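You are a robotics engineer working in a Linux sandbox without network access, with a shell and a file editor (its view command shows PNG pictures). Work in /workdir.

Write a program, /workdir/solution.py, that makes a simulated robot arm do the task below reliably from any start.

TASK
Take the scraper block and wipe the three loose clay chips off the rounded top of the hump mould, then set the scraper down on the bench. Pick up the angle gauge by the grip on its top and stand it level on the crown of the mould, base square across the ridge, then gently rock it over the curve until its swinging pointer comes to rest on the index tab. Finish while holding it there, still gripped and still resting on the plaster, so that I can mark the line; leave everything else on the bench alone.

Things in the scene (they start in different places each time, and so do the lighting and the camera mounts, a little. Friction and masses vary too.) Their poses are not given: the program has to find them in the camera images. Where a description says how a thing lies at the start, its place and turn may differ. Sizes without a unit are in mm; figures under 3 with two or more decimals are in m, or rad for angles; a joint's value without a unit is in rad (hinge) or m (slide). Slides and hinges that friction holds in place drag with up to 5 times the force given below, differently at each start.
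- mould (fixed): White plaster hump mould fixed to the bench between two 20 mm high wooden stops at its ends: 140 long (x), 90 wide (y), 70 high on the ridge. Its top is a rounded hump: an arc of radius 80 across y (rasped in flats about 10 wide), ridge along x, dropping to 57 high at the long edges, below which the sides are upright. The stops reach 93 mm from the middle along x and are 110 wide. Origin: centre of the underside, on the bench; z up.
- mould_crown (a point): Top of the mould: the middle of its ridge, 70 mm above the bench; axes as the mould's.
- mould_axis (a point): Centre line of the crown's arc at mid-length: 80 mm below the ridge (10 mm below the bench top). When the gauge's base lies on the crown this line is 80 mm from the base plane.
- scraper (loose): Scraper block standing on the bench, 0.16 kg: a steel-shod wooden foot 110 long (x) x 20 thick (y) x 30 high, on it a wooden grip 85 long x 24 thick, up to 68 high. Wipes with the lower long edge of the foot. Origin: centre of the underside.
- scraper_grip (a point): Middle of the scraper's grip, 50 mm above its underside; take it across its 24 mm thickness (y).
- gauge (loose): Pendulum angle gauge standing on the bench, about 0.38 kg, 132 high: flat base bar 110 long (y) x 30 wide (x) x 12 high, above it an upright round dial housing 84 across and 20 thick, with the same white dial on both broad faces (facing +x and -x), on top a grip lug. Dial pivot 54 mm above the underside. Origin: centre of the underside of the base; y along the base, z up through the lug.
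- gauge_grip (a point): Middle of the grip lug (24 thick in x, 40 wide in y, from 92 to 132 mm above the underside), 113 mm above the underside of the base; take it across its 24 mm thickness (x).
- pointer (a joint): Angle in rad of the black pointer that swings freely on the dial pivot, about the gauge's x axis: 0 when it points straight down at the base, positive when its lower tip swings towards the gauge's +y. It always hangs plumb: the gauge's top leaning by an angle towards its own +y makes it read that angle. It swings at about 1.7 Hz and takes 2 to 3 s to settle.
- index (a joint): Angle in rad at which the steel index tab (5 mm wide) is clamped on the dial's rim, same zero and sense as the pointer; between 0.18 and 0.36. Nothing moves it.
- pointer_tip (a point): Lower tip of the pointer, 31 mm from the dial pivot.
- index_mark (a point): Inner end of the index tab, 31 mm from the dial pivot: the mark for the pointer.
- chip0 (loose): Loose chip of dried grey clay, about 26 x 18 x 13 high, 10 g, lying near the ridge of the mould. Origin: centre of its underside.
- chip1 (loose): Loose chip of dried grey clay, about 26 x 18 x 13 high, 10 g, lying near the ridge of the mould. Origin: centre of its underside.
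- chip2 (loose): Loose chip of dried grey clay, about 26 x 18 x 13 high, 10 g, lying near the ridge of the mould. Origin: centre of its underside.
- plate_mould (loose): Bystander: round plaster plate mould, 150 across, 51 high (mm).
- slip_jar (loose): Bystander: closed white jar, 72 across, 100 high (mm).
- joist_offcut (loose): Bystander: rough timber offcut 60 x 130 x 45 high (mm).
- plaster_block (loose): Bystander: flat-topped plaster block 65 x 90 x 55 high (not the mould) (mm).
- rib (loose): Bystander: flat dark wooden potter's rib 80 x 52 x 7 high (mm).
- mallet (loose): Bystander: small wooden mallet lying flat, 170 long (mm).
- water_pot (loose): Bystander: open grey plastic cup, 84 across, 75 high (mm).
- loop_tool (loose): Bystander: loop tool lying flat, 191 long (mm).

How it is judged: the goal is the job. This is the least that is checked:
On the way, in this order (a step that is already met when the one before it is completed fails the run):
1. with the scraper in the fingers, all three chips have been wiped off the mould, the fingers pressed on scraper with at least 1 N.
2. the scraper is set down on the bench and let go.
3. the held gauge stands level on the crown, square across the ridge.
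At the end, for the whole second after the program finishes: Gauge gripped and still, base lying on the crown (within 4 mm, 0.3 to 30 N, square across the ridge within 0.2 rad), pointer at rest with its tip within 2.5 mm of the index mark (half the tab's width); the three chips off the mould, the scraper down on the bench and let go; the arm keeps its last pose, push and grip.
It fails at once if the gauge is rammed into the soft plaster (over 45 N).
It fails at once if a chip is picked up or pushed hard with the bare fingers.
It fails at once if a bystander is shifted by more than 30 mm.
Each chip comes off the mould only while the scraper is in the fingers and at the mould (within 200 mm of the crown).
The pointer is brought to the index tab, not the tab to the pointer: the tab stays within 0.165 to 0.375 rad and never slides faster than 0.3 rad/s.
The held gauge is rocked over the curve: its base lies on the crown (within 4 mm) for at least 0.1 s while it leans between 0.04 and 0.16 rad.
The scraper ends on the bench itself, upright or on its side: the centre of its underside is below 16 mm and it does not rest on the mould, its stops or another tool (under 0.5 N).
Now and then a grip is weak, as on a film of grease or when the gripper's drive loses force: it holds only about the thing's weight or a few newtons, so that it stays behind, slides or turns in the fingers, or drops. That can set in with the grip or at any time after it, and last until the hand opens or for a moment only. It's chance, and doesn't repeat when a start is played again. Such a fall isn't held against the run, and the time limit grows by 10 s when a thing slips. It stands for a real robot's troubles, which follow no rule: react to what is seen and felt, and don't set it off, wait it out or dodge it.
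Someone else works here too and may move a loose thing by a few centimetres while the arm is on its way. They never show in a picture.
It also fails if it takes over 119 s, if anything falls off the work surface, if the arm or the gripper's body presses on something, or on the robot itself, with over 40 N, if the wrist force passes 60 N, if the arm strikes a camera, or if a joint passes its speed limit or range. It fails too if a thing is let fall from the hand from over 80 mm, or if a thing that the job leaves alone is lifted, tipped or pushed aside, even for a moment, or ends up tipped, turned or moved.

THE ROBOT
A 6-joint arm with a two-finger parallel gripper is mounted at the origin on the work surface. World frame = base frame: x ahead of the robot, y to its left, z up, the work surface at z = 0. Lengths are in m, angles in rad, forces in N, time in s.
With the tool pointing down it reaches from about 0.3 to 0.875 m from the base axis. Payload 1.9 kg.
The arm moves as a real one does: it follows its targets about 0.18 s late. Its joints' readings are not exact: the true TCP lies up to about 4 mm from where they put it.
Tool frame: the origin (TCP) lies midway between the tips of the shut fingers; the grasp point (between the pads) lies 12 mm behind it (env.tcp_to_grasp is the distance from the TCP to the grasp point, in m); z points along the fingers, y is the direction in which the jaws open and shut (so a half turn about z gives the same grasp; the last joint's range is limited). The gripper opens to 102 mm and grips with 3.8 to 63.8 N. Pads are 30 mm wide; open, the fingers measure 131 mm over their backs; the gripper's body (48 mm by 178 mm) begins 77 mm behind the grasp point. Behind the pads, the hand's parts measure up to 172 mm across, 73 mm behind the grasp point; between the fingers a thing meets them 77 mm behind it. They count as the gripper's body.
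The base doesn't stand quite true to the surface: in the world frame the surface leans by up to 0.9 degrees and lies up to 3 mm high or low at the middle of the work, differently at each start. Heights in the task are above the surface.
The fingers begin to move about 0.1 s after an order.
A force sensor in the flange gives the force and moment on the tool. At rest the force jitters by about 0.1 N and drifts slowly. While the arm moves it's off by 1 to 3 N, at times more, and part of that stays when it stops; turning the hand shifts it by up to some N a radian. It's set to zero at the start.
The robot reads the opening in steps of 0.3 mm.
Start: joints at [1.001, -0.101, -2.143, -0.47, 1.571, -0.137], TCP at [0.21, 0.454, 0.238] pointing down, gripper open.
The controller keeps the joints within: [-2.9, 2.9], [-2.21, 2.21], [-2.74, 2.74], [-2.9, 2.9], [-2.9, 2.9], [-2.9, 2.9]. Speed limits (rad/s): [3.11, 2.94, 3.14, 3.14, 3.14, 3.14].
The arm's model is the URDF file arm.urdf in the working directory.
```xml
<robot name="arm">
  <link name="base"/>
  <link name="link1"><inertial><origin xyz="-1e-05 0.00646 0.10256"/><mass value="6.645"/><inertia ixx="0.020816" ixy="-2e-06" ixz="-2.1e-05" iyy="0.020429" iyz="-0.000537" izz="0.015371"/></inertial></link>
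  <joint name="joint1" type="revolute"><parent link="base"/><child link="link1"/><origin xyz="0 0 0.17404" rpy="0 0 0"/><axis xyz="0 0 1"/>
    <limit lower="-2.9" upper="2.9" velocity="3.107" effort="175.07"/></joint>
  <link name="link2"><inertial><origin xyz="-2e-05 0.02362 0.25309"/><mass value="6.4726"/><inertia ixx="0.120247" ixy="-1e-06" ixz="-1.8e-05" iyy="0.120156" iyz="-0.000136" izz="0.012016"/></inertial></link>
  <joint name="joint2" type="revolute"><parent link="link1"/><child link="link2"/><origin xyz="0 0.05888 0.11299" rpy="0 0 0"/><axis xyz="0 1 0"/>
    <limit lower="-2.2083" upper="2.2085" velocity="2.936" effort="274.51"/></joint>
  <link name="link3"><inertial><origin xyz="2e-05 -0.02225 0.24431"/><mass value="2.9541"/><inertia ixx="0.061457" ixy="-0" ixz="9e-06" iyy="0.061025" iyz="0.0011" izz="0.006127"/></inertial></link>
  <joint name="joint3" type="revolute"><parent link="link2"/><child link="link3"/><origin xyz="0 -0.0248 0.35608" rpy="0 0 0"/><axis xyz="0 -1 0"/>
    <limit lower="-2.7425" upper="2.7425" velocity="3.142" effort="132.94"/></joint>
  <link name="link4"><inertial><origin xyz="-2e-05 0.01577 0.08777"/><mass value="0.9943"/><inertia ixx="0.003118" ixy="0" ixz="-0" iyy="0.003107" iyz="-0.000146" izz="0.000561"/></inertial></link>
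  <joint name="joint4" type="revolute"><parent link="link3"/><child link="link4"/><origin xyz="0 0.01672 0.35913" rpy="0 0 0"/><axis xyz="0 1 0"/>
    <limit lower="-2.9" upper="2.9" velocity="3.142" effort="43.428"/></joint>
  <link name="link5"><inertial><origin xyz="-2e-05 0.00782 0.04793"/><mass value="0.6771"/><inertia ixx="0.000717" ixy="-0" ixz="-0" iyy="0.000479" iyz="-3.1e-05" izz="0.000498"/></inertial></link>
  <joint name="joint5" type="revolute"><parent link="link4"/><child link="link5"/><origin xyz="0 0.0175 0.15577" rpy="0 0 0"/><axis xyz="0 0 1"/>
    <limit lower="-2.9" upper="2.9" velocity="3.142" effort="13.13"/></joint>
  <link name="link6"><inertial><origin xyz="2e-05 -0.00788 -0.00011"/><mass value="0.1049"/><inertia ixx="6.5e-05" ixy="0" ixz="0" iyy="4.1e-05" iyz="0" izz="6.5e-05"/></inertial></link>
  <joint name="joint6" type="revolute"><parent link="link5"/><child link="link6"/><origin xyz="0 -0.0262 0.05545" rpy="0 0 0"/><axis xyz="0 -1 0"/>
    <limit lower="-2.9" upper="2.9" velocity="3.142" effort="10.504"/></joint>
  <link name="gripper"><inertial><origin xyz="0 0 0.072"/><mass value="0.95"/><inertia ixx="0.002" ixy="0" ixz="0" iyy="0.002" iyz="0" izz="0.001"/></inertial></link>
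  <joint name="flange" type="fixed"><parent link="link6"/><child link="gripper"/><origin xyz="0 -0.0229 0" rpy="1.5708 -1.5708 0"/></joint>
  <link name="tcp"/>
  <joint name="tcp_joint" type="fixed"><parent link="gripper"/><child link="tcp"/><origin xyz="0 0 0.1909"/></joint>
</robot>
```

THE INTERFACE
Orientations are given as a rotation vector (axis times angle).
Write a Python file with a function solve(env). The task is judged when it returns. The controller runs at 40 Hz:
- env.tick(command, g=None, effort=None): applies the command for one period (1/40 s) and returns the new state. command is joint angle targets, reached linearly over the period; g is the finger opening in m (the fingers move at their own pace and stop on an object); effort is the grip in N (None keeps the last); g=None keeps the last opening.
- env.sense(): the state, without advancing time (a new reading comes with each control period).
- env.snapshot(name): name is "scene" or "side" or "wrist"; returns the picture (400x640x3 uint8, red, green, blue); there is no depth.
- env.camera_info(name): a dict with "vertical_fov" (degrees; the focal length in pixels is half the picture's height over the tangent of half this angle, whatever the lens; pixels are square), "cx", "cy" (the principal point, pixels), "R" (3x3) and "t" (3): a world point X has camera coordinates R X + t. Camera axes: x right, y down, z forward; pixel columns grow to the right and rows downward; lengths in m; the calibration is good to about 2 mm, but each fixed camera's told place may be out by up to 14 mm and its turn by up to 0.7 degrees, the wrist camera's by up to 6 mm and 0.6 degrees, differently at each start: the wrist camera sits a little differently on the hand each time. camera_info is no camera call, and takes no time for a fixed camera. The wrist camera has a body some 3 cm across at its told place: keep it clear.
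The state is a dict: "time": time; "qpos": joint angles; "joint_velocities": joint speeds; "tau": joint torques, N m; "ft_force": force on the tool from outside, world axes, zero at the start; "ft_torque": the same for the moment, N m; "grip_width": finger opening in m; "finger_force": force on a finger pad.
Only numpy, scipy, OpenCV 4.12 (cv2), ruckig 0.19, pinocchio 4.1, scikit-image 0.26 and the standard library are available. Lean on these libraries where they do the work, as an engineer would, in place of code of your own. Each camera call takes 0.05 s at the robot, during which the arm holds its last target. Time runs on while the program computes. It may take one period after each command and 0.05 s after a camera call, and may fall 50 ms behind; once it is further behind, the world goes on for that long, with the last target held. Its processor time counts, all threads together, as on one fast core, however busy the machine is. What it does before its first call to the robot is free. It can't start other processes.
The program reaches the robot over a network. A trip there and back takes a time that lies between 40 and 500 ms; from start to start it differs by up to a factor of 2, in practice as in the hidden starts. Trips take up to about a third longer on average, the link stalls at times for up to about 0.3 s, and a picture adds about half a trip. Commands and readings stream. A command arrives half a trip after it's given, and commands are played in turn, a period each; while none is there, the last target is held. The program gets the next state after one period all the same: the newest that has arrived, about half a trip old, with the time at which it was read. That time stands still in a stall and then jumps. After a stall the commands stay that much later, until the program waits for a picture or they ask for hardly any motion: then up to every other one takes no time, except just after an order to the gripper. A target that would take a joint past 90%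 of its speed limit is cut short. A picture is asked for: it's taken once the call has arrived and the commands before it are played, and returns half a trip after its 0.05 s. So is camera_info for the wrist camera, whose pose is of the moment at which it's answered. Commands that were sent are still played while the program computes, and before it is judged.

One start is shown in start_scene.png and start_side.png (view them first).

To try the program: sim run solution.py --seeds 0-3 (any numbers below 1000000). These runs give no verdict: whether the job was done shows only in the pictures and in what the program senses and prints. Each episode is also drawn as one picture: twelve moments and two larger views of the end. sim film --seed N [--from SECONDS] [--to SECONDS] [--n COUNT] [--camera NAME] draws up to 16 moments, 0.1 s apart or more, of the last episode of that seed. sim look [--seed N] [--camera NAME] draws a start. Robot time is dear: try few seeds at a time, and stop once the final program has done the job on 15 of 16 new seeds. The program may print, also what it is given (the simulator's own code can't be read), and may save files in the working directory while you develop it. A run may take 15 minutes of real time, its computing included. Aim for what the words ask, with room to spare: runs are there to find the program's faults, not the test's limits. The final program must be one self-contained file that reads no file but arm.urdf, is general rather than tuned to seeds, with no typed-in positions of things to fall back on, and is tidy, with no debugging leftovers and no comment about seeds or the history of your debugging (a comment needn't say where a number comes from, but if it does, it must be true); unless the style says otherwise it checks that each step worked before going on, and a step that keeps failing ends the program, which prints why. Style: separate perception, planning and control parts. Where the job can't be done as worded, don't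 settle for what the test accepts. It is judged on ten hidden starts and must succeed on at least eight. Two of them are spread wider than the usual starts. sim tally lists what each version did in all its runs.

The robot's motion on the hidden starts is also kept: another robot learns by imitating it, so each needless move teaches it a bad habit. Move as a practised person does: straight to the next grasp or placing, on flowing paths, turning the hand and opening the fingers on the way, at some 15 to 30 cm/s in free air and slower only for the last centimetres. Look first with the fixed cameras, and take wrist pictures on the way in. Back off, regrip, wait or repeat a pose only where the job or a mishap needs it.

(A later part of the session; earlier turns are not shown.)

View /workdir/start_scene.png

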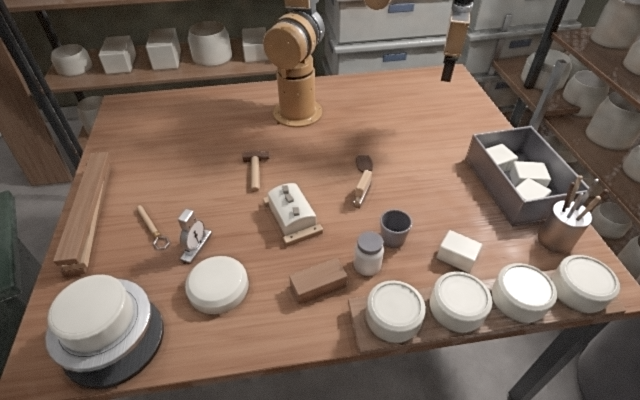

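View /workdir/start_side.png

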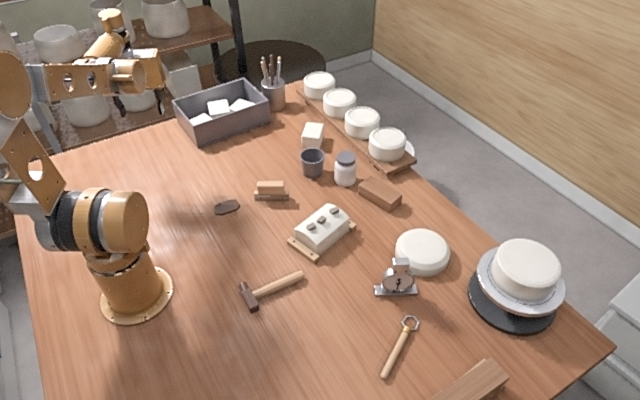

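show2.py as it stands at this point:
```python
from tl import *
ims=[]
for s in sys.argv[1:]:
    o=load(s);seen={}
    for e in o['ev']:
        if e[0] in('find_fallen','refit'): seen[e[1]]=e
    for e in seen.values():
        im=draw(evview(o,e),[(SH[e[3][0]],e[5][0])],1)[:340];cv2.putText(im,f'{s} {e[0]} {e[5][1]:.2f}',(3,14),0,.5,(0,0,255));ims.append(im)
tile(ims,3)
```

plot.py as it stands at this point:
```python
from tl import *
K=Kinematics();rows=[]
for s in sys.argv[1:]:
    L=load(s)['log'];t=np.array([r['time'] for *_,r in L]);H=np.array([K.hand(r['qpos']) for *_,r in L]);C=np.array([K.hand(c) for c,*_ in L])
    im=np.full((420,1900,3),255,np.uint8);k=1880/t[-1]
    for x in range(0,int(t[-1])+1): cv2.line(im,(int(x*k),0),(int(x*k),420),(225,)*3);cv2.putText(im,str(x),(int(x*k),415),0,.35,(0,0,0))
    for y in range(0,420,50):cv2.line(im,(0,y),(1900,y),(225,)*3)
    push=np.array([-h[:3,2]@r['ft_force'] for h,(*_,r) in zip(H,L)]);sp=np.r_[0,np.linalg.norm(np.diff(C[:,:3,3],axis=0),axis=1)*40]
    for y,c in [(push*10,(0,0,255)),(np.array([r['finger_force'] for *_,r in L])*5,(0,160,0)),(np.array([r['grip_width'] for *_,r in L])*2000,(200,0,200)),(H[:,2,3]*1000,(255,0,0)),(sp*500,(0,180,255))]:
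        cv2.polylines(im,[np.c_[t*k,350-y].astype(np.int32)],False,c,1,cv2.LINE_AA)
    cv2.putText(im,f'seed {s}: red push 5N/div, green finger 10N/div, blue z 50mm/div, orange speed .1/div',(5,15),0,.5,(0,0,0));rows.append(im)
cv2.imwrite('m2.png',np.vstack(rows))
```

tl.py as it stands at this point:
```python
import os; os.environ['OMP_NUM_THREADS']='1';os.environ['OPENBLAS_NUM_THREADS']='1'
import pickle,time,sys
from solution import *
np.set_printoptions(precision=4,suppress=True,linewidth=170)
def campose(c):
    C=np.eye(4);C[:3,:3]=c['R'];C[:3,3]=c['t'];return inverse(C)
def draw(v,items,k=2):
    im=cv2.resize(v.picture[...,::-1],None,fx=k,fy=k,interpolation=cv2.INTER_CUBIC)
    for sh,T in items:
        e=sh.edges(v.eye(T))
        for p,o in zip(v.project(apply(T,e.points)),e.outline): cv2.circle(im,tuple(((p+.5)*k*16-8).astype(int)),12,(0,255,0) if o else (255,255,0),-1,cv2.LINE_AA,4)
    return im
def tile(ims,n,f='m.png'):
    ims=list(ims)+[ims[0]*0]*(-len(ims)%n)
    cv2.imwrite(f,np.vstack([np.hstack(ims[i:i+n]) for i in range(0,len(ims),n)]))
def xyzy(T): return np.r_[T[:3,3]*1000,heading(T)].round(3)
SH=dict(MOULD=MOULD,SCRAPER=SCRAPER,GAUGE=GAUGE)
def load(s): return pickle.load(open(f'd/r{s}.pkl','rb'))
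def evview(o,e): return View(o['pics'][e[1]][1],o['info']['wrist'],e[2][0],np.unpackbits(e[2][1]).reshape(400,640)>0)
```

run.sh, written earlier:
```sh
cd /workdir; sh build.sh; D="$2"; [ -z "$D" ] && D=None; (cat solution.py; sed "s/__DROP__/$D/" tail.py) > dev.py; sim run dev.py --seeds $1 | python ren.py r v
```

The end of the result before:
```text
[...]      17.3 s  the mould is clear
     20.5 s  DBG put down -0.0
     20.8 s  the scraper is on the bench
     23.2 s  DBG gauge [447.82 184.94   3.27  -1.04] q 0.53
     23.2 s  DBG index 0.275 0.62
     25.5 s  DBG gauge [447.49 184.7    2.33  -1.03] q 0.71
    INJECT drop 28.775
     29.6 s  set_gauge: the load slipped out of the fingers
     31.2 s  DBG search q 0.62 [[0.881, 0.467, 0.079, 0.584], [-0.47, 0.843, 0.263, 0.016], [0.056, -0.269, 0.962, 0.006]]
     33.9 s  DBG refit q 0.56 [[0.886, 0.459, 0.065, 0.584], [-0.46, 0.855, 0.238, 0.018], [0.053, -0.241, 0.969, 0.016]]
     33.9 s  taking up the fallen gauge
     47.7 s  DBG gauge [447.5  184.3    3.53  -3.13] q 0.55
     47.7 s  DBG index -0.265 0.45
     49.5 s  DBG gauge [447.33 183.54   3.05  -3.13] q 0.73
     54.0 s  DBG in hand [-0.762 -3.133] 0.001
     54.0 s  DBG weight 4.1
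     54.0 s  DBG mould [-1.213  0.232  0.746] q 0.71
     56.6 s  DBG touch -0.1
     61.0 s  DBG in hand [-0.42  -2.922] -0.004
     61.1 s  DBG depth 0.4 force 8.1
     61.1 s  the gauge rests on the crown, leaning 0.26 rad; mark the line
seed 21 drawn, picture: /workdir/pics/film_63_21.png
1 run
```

```bash
cd /workdir && sh run.sh 22 '{1:0.25,3:0.25}'; sh run.sh 23 '{1:6.3}'; sh run.sh 24 '{2:8.7}'
```

```text
seed 22: ran (63.52 s, 3.43 s of it while the program computed)
  peaks (forces smoothed over 0.04 s; joint_speed as a share of its limit): {'wrist_N': 26.46, 'joint_speed': 0.42}
  printed:
      7.7 s  DBG scraper [ 462.   -306.25    4.03   -0.  ] q 0.67
    INJECT drop 9.9833
     12.3 s  DBG in hand [ 0.434 24.662] -0.003
     12.3 s  DBG mould [578.05   8.69   0.52   0.09] [0.001 0.   ] q 0.70
     12.3 s  wipe_mould: the scraper has shifted in the fingers
     15.4 s  DBG put down 22.9
     17.5 s  DBG scraper [ 464.56 -307.27    3.37    0.  ] q 0.76
     22.1 s  DBG in hand [-0.1   2.84] -0.029
     22.1 s  DBG mould [578.04   8.31   1.31   0.09] [0.003 0.004] q 0.72
     25.2 s  DBG touch 1.2 chips 862
     28.2 s  DBG in hand [-0.073  2.812] -0.030
     28.2 s  DBG mould [577.09   7.36   0.66   0.09] [0.003 0.005] q 0.64
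     31.3 s  DBG touch 1.4 chips 433
     34.3 s  DBG in hand [-0.466  2.872] 0.001
     34.3 s  DBG mould [577.47   6.65   0.63   0.09] [0.003 0.007] q 0.71
     34.3 s  the mould is clear
     38.3 s  DBG put down 0.0
     38.7 s  the scraper is on the bench
     42.4 s  DBG gauge [596.26 365.26  -1.59  -1.04] q 0.59
     42.4 s  DBG index 0.270 0.60
     44.8 s  DBG gauge [597.52 365.03  -1.09  -1.03] q 0.66
    INJECT drop 47.05
     48.0 s  set_gauge: the load slipped out of the fingers
     49.4 s  DBG gauge [596.95 365.55  -1.64  -1.02] q 0.67
     54.2 s  DBG in hand [-1.862 -3.013] -0.003
     54.2 s  DBG weight 4.5
     54.2 s  DBG mould [-1.55   1.772 -0.199] q 0.75
     57.1 s  DBG touch -1.3
     61.6 s  DBG in hand [-1.897 -2.728] -0.002
     61.8 s  DBG depth 0.0 force 7.7
     61.8 s  the gauge rests on the crown, leaning 0.27 rad; mark the line
seed 22 drawn, picture: /workdir/pics/film_64_22.png
1 run
seed 23: ran (50.35 s, 2.93 s of it while the program computed)
  peaks (forces smoothed over 0.04 s; joint_speed as a share of its limit): {'wrist_N': 28.19, 'joint_speed': 0.41}; upsets: ['scraper was moved 27 mm at 4.4 s']
  printed:
      5.7 s  DBG scraper [599.42 305.66   4.4    1.45] q 0.72
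     10.8 s  DBG in hand [ 0.514 17.005] -0.032
     10.8 s  DBG mould [668.36 -40.88   7.93  -0.24] [0.001 0.001] q 0.78
     10.8 s  wipe_mould: the scraper has shifted in the fingers
    INJECT drop 14.1083
     14.8 s  DBG put down 17.9
     17.1 s  DBG scraper [602.73 308.36  -1.39   1.46] q 0.69
     21.9 s  DBG in hand [-0.187  2.338] -0.034
     21.9 s  DBG mould [667.98 -40.51   8.19  -0.25] [0.003 0.002] q 0.74
     25.0 s  DBG touch -0.1 chips 1416
     28.2 s  DBG in hand [0.718 4.2  ] -0.031
     28.2 s  DBG mould [667.85 -40.49   8.38  -0.25] [0.003 0.003] q 0.75
     28.2 s  the mould is clear
     31.6 s  DBG put down 4.5
     32.0 s  the scraper is on the bench
     35.1 s  DBG gauge [ 438.18 -216.23    7.2    -2.61] q 0.46
     35.1 s  DBG index -0.190 0.48
     36.9 s  DBG gauge [ 437.62 -216.78    7.72   -2.59] q 0.70
     41.4 s  DBG in hand [-0.123 -1.673] 0.002
     41.4 s  DBG weight 3.2
     41.4 s  DBG mould [2.244 1.576 0.099] q 0.70
     44.0 s  DBG touch 0.2
     48.4 s  DBG in hand [ 0.328 -2.668] -0.004
     48.6 s  DBG depth 0.6 force 8.1
     48.6 s  the gauge rests on the crown, leaning 0.19 rad; mark the line
seed 23 drawn, picture: /workdir/pics/film_65_23.png
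1 run
seed 24: ran (78.95 s, 17.64 s of it while the program computed)
  peaks (forces smoothed over 0.04 s; joint_speed as a share of its limit): {'wrist_N': 16.67, 'joint_speed': 0.57}; upsets: ['scraper was moved 35 mm at 7.1 s']
  printed:
      8.8 s  DBG scraper [ 461.48 -357.38   -0.32    1.39] q 0.84
     13.7 s  DBG in hand [0.124 2.476] 0.001
     13.7 s  DBG mould [464.39  32.22   2.76  -0.01] [-0.004 -0.003] q 0.75
     16.9 s  DBG touch 1.5 chips 1323
     20.0 s  DBG in hand [0.134 2.418] 0.001
     20.0 s  DBG mould [463.98  30.67   2.21  -0.01] [-0.007 -0.002] q 0.76
     20.0 s  the mould is clear
     24.4 s  DBG put down 0.0
     25.1 s  the scraper is on the bench
     29.4 s  DBG gauge [400.8  331.15   9.7    0.36] q 0.52
     29.4 s  DBG index 0.325 0.63
     31.8 s  DBG gauge [396.82 328.12   9.56   0.35] q 0.68
     36.5 s  DBG in hand [0.327 1.382] -0.000
     36.5 s  DBG weight 2.6
     36.5 s  DBG mould [-1.804  0.287 -0.035] q 0.72
     38.4 s  DBG touch 3.8
    INJECT drop 42.35
     42.9 s  DBG in hand [-0.274 -0.302] 0.003
     43.8 s  set_gauge: the load slipped out of the fingers
     45.6 s  DBG search q 0.39 [[-0.012, 1.0, -0.009, 0.48], [-0.998, -0.012, 0.058, 0.075], [0.058, 0.01, 0.998, 0.08]]
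     49.0 s  DBG search q 0.45 [[0.078, 0.986, 0.15, 0.652], [0.094, 0.142, -0.985, 0.266], [-0.992, 0.091, -0.082, 0.05]]
     52.9 s  DBG refit q 0.48 [[0.001, 0.959, 0.285, 0.64], [0.002, 0.285, -0.959, 0.261], [-1.0, 0.002, -0.001, 0.074]]
     52.9 s  taking up the fallen gauge
     56.9 s  set_gauge: no firm grip on the gauge
     59.1 s  DBG search q 0.00 [[0.194, 0.868, 0.458, 0.632], [-0.164, 0.489, -0.857, 0.264], [-0.967, 0.091, 0.237, -0.01]]
     62.8 s  DBG search q 0.44 [[0.188, 0.129, 0.974, 0.61], [0.022, 0.991, -0.135, 0.215], [-0.982, 0.047, 0.184, 0.039]]
     62.8 s  DBG search q 0.36 [[0.001, -0.869, 0.495, 0.631], [0.0, 0.495, 0.869, 0.16], [-1.0, -0.001, 0.0, 0.058]]
     74.1 s  DBG search q 0.00 [[-0.004, -0.289, -0.957, 0.555], [-0.99, 0.134, -0.036, -0.025], [0.138, 0.948, -0.287, 0.05]]
     76.0 s  DBG search q 0.00 [[0.006, -0.253, -0.967, 0.555], [-0.993, 0.114, -0.036, -0.025], [0.12, 0.961, -0.25, 0.041]]
    Stopped: the gauge cannot be found.
seed 24 drawn, picture: /workdir/pics/film_66_24.png
1 run
```

```bash
cd /workdir && python show2.py 24; python plot.py 22 23; python - <<'EOF'
from tl import *
o=load(22);ims=[]
for e in o['ev']:
    if e[0]=='find_chips': ims.append(o['pics'][e[1]][1][...,::-1])
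tile(ims[1:],3,'m3.png')
EOF
```

View /workdir/m.png

View /workdir/m2.png

View /workdir/m3.png

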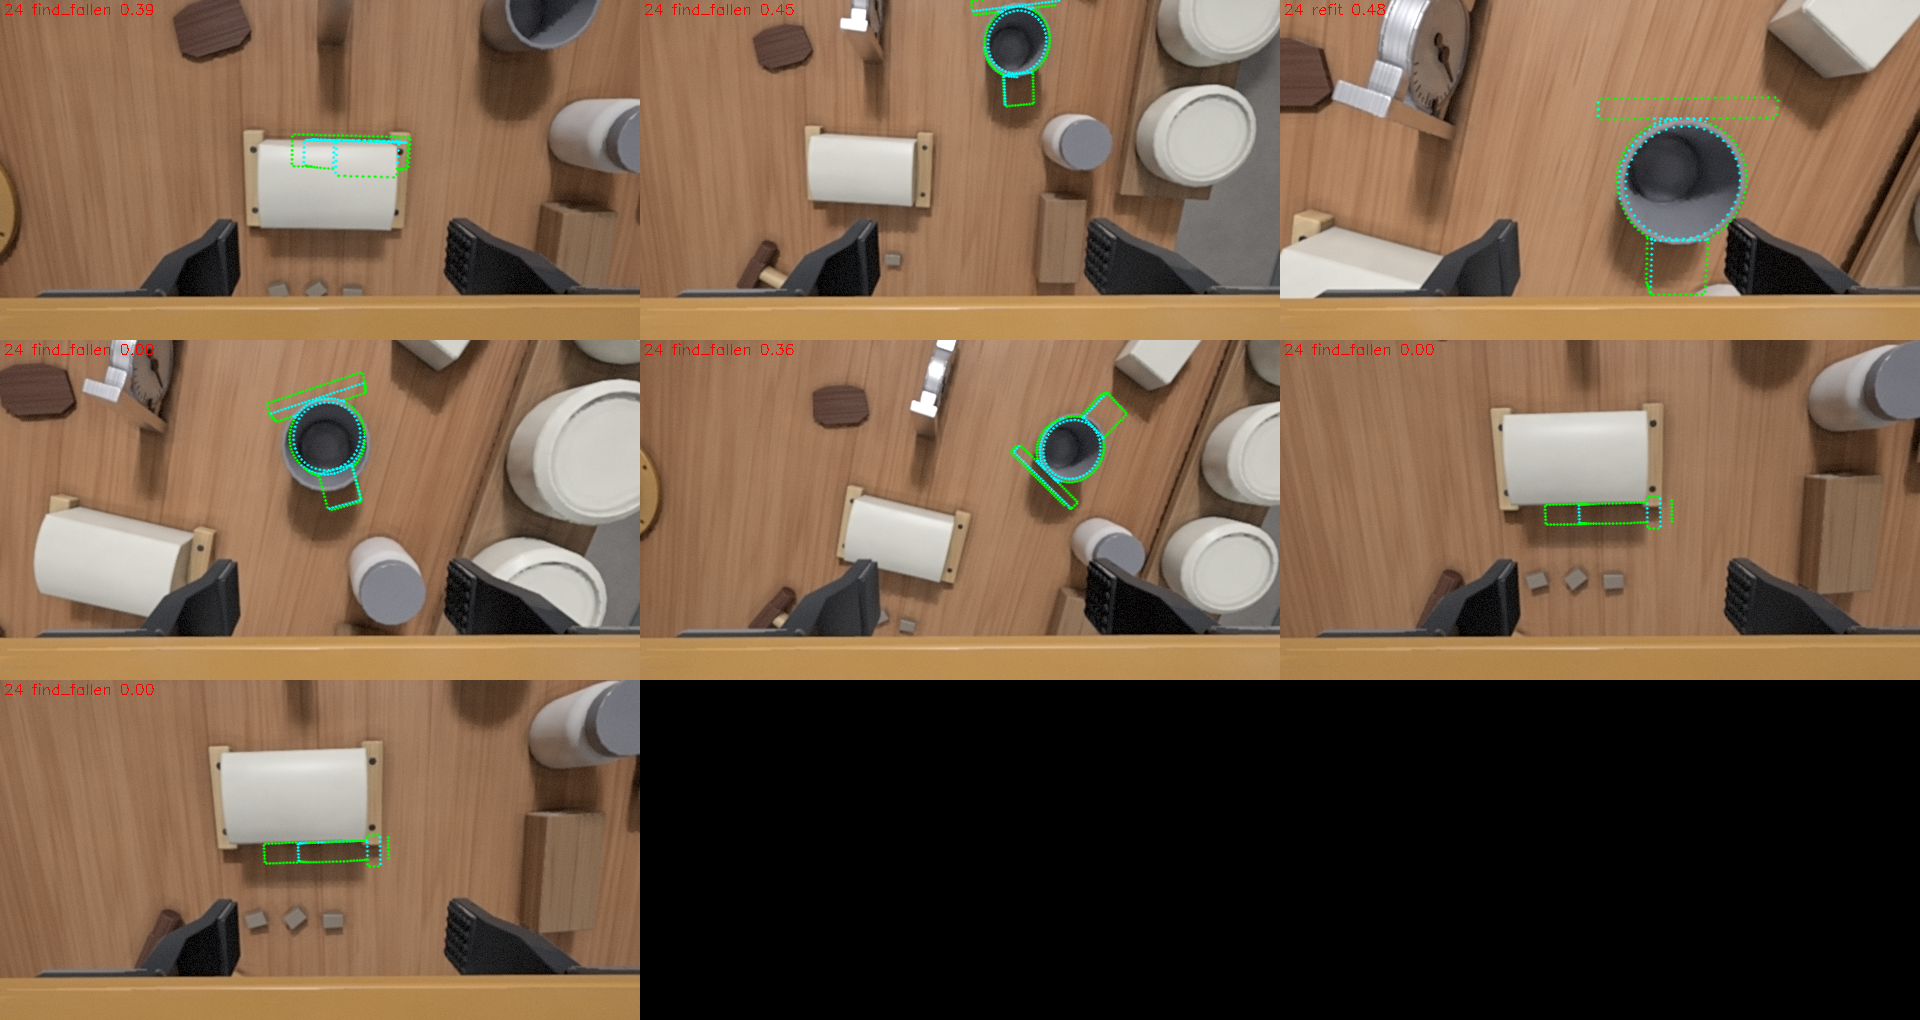

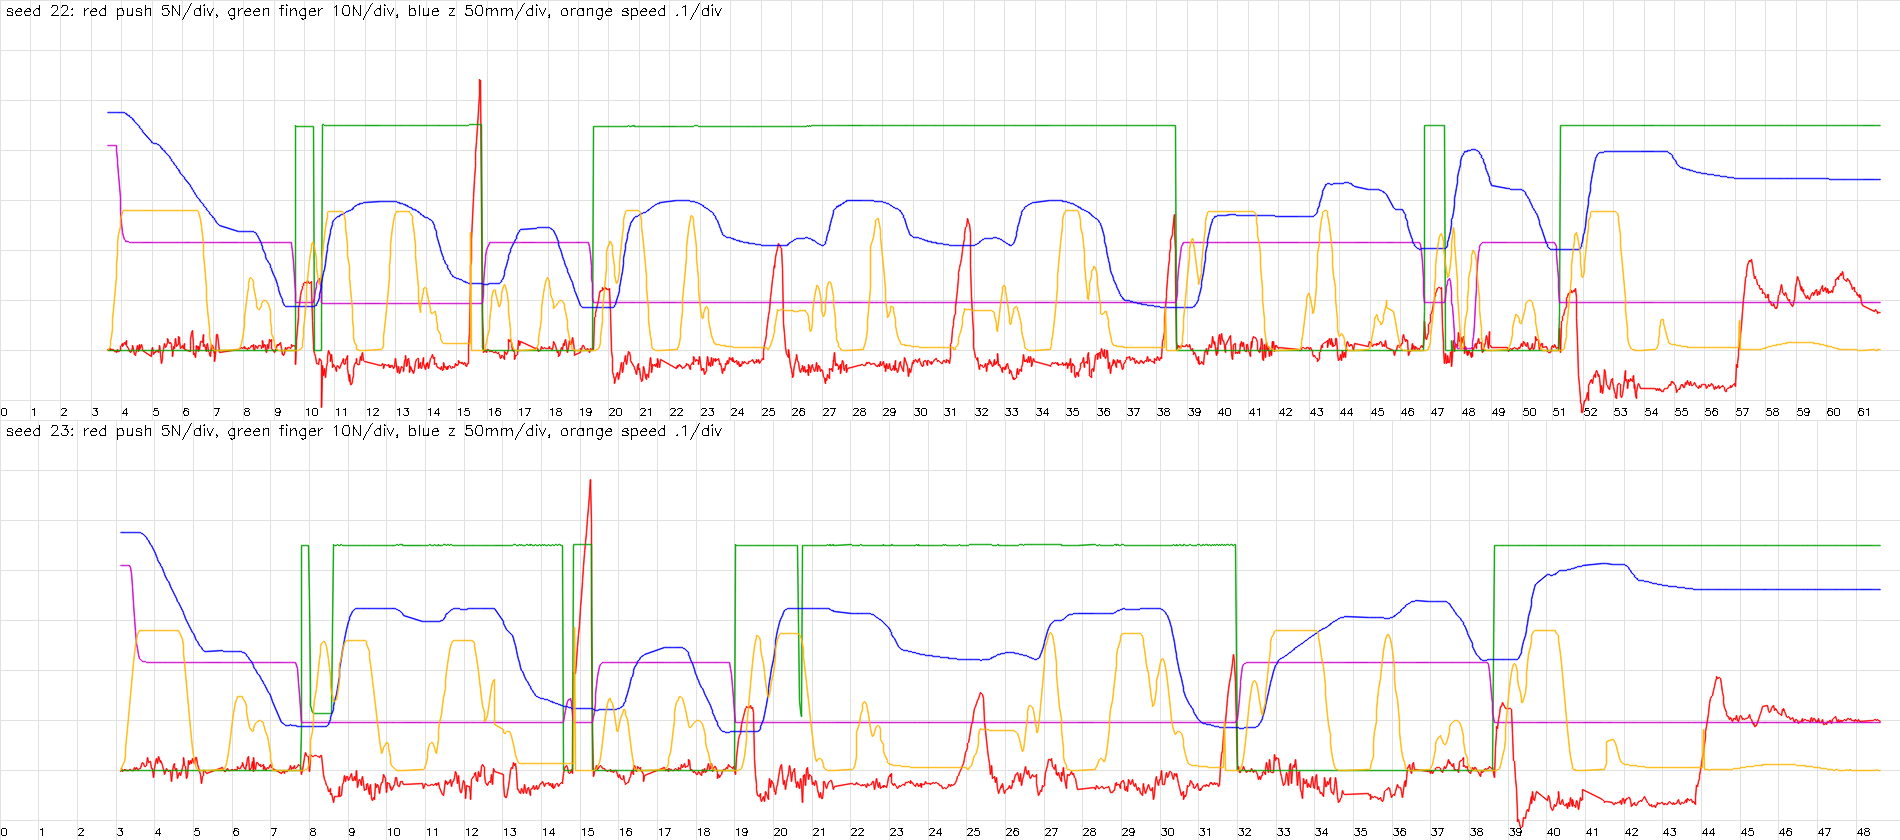

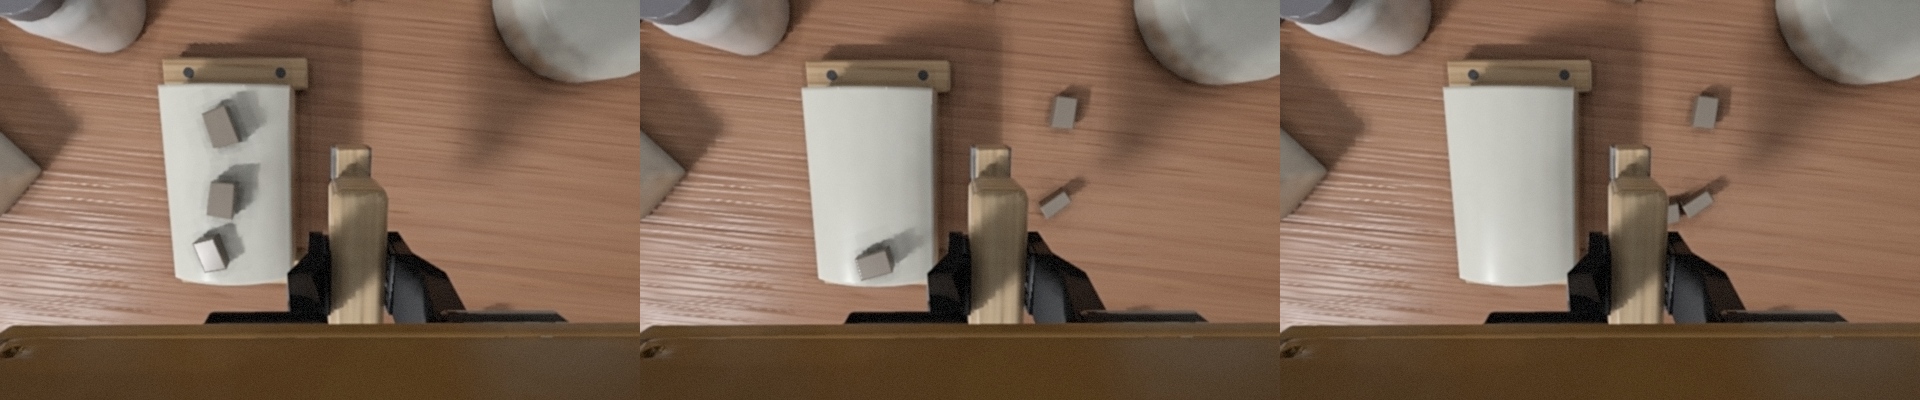

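```bash
cd /workdir && cat > t18.py <<'EOF'
from tl import *
import glob
def cue(view,mould):
    x, y = np.meshgrid(np.arange(-67, 68) * MM, np.arange(-42, 43) * MM, indexing="ij")
    top = np.sqrt(CROWN_RADIUS ** 2 - y ** 2) + CROWN_HEIGHT - CROWN_RADIUS
    pixels = view.project(apply(mould, np.stack([x, y, top], -1)))
    free = sample(view.free, pixels) > 0.99
    red = sample(view.red, pixels);light=np.log(sample(view.light,pixels)+8)
    plaster = np.percentile(red[free], 35)
    old = ndimage.binary_opening(free & (red > plaster + 0.032), np.ones((9, 9)))
    hat=ndimage.black_tophat(light,9)
    inner=ndimage.binary_erosion(free,iterations=3)
    lines=inner&(hat>0.12)
    new=ndimage.binary_opening(ndimage.binary_closing(inner&((red > plaster + 0.032)|lines),np.ones((15,15))),np.ones((9,9)))
    g=lambda a:cv2.cvtColor(np.uint8(np.clip(a*255,0,255)),cv2.COLOR_GRAY2BGR)
    return np.vstack([sample(view.picture,pixels)[...,::-1],g(hat*4*inner),np.uint8(np.dstack([old,new,lines])*255)]),old.sum(),new.sum(),lines.sum()
ims=[]
for s in range(3,25):
    try:o=load(s)
    except: continue
    for e in o['ev']:
        if e[0]=='find_chips':
            try: im,a,b,c=cue(evview(o,e),e[3][0])
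            except Exception as x: print(s,x);continue
            ims.append(im);print(s,a,b,c,end=' | ')
tile(ims,22)
EOF
python t18.py
```

View /workdir/m.png

```text
3 1279 1409 422 | 3 0 0 0 | 4 1297 1779 543 | 4 0 0 0 | 5 1327 1546 466 | 5 0 0 0 | 6 1640 2161 592 | 6 0 0 0 | 7 1505 1860 401 | 7 0 0 0 | 8 1376 1850 603 | 8 1351 1801 562 | 8 0 0 0 | 9 1226 1905 582 | 9 1243 2006 633 | 9 0 0 0 | 10 1528 1640 447 | 10 0 0 0 | 11 1406 1464 321 | 11 0 0 0 | 12 1624 2046 537 | 12 0 0 0 | 13 1322 1785 650 | 13 0 0 0 | 14 1321 1852 530 | 14 0 0 0 | 15 1406 1522 324 | 15 0 0 0 | 16 1300 1862 594 | 16 0 0 0 | 17 1484 1691 507 | 17 0 0 0 | 18 1671 1956 517 | 18 0 0 0 | 19 1490 1683 463 | 19 0 0 0 | 20 1261 1688 460 | 20 0 0 0 | 21 912 1748 738 | 21 0 0 0 | 22 870 2032 743 | 22 862 2012 781 | 22 433 513 237 | 22 0 0 0 | 23 1464 1966 456 | 23 1416 1878 453 | 23 0 0 0 | 24 1323 1649 566 | 24 0 0 0 |
```

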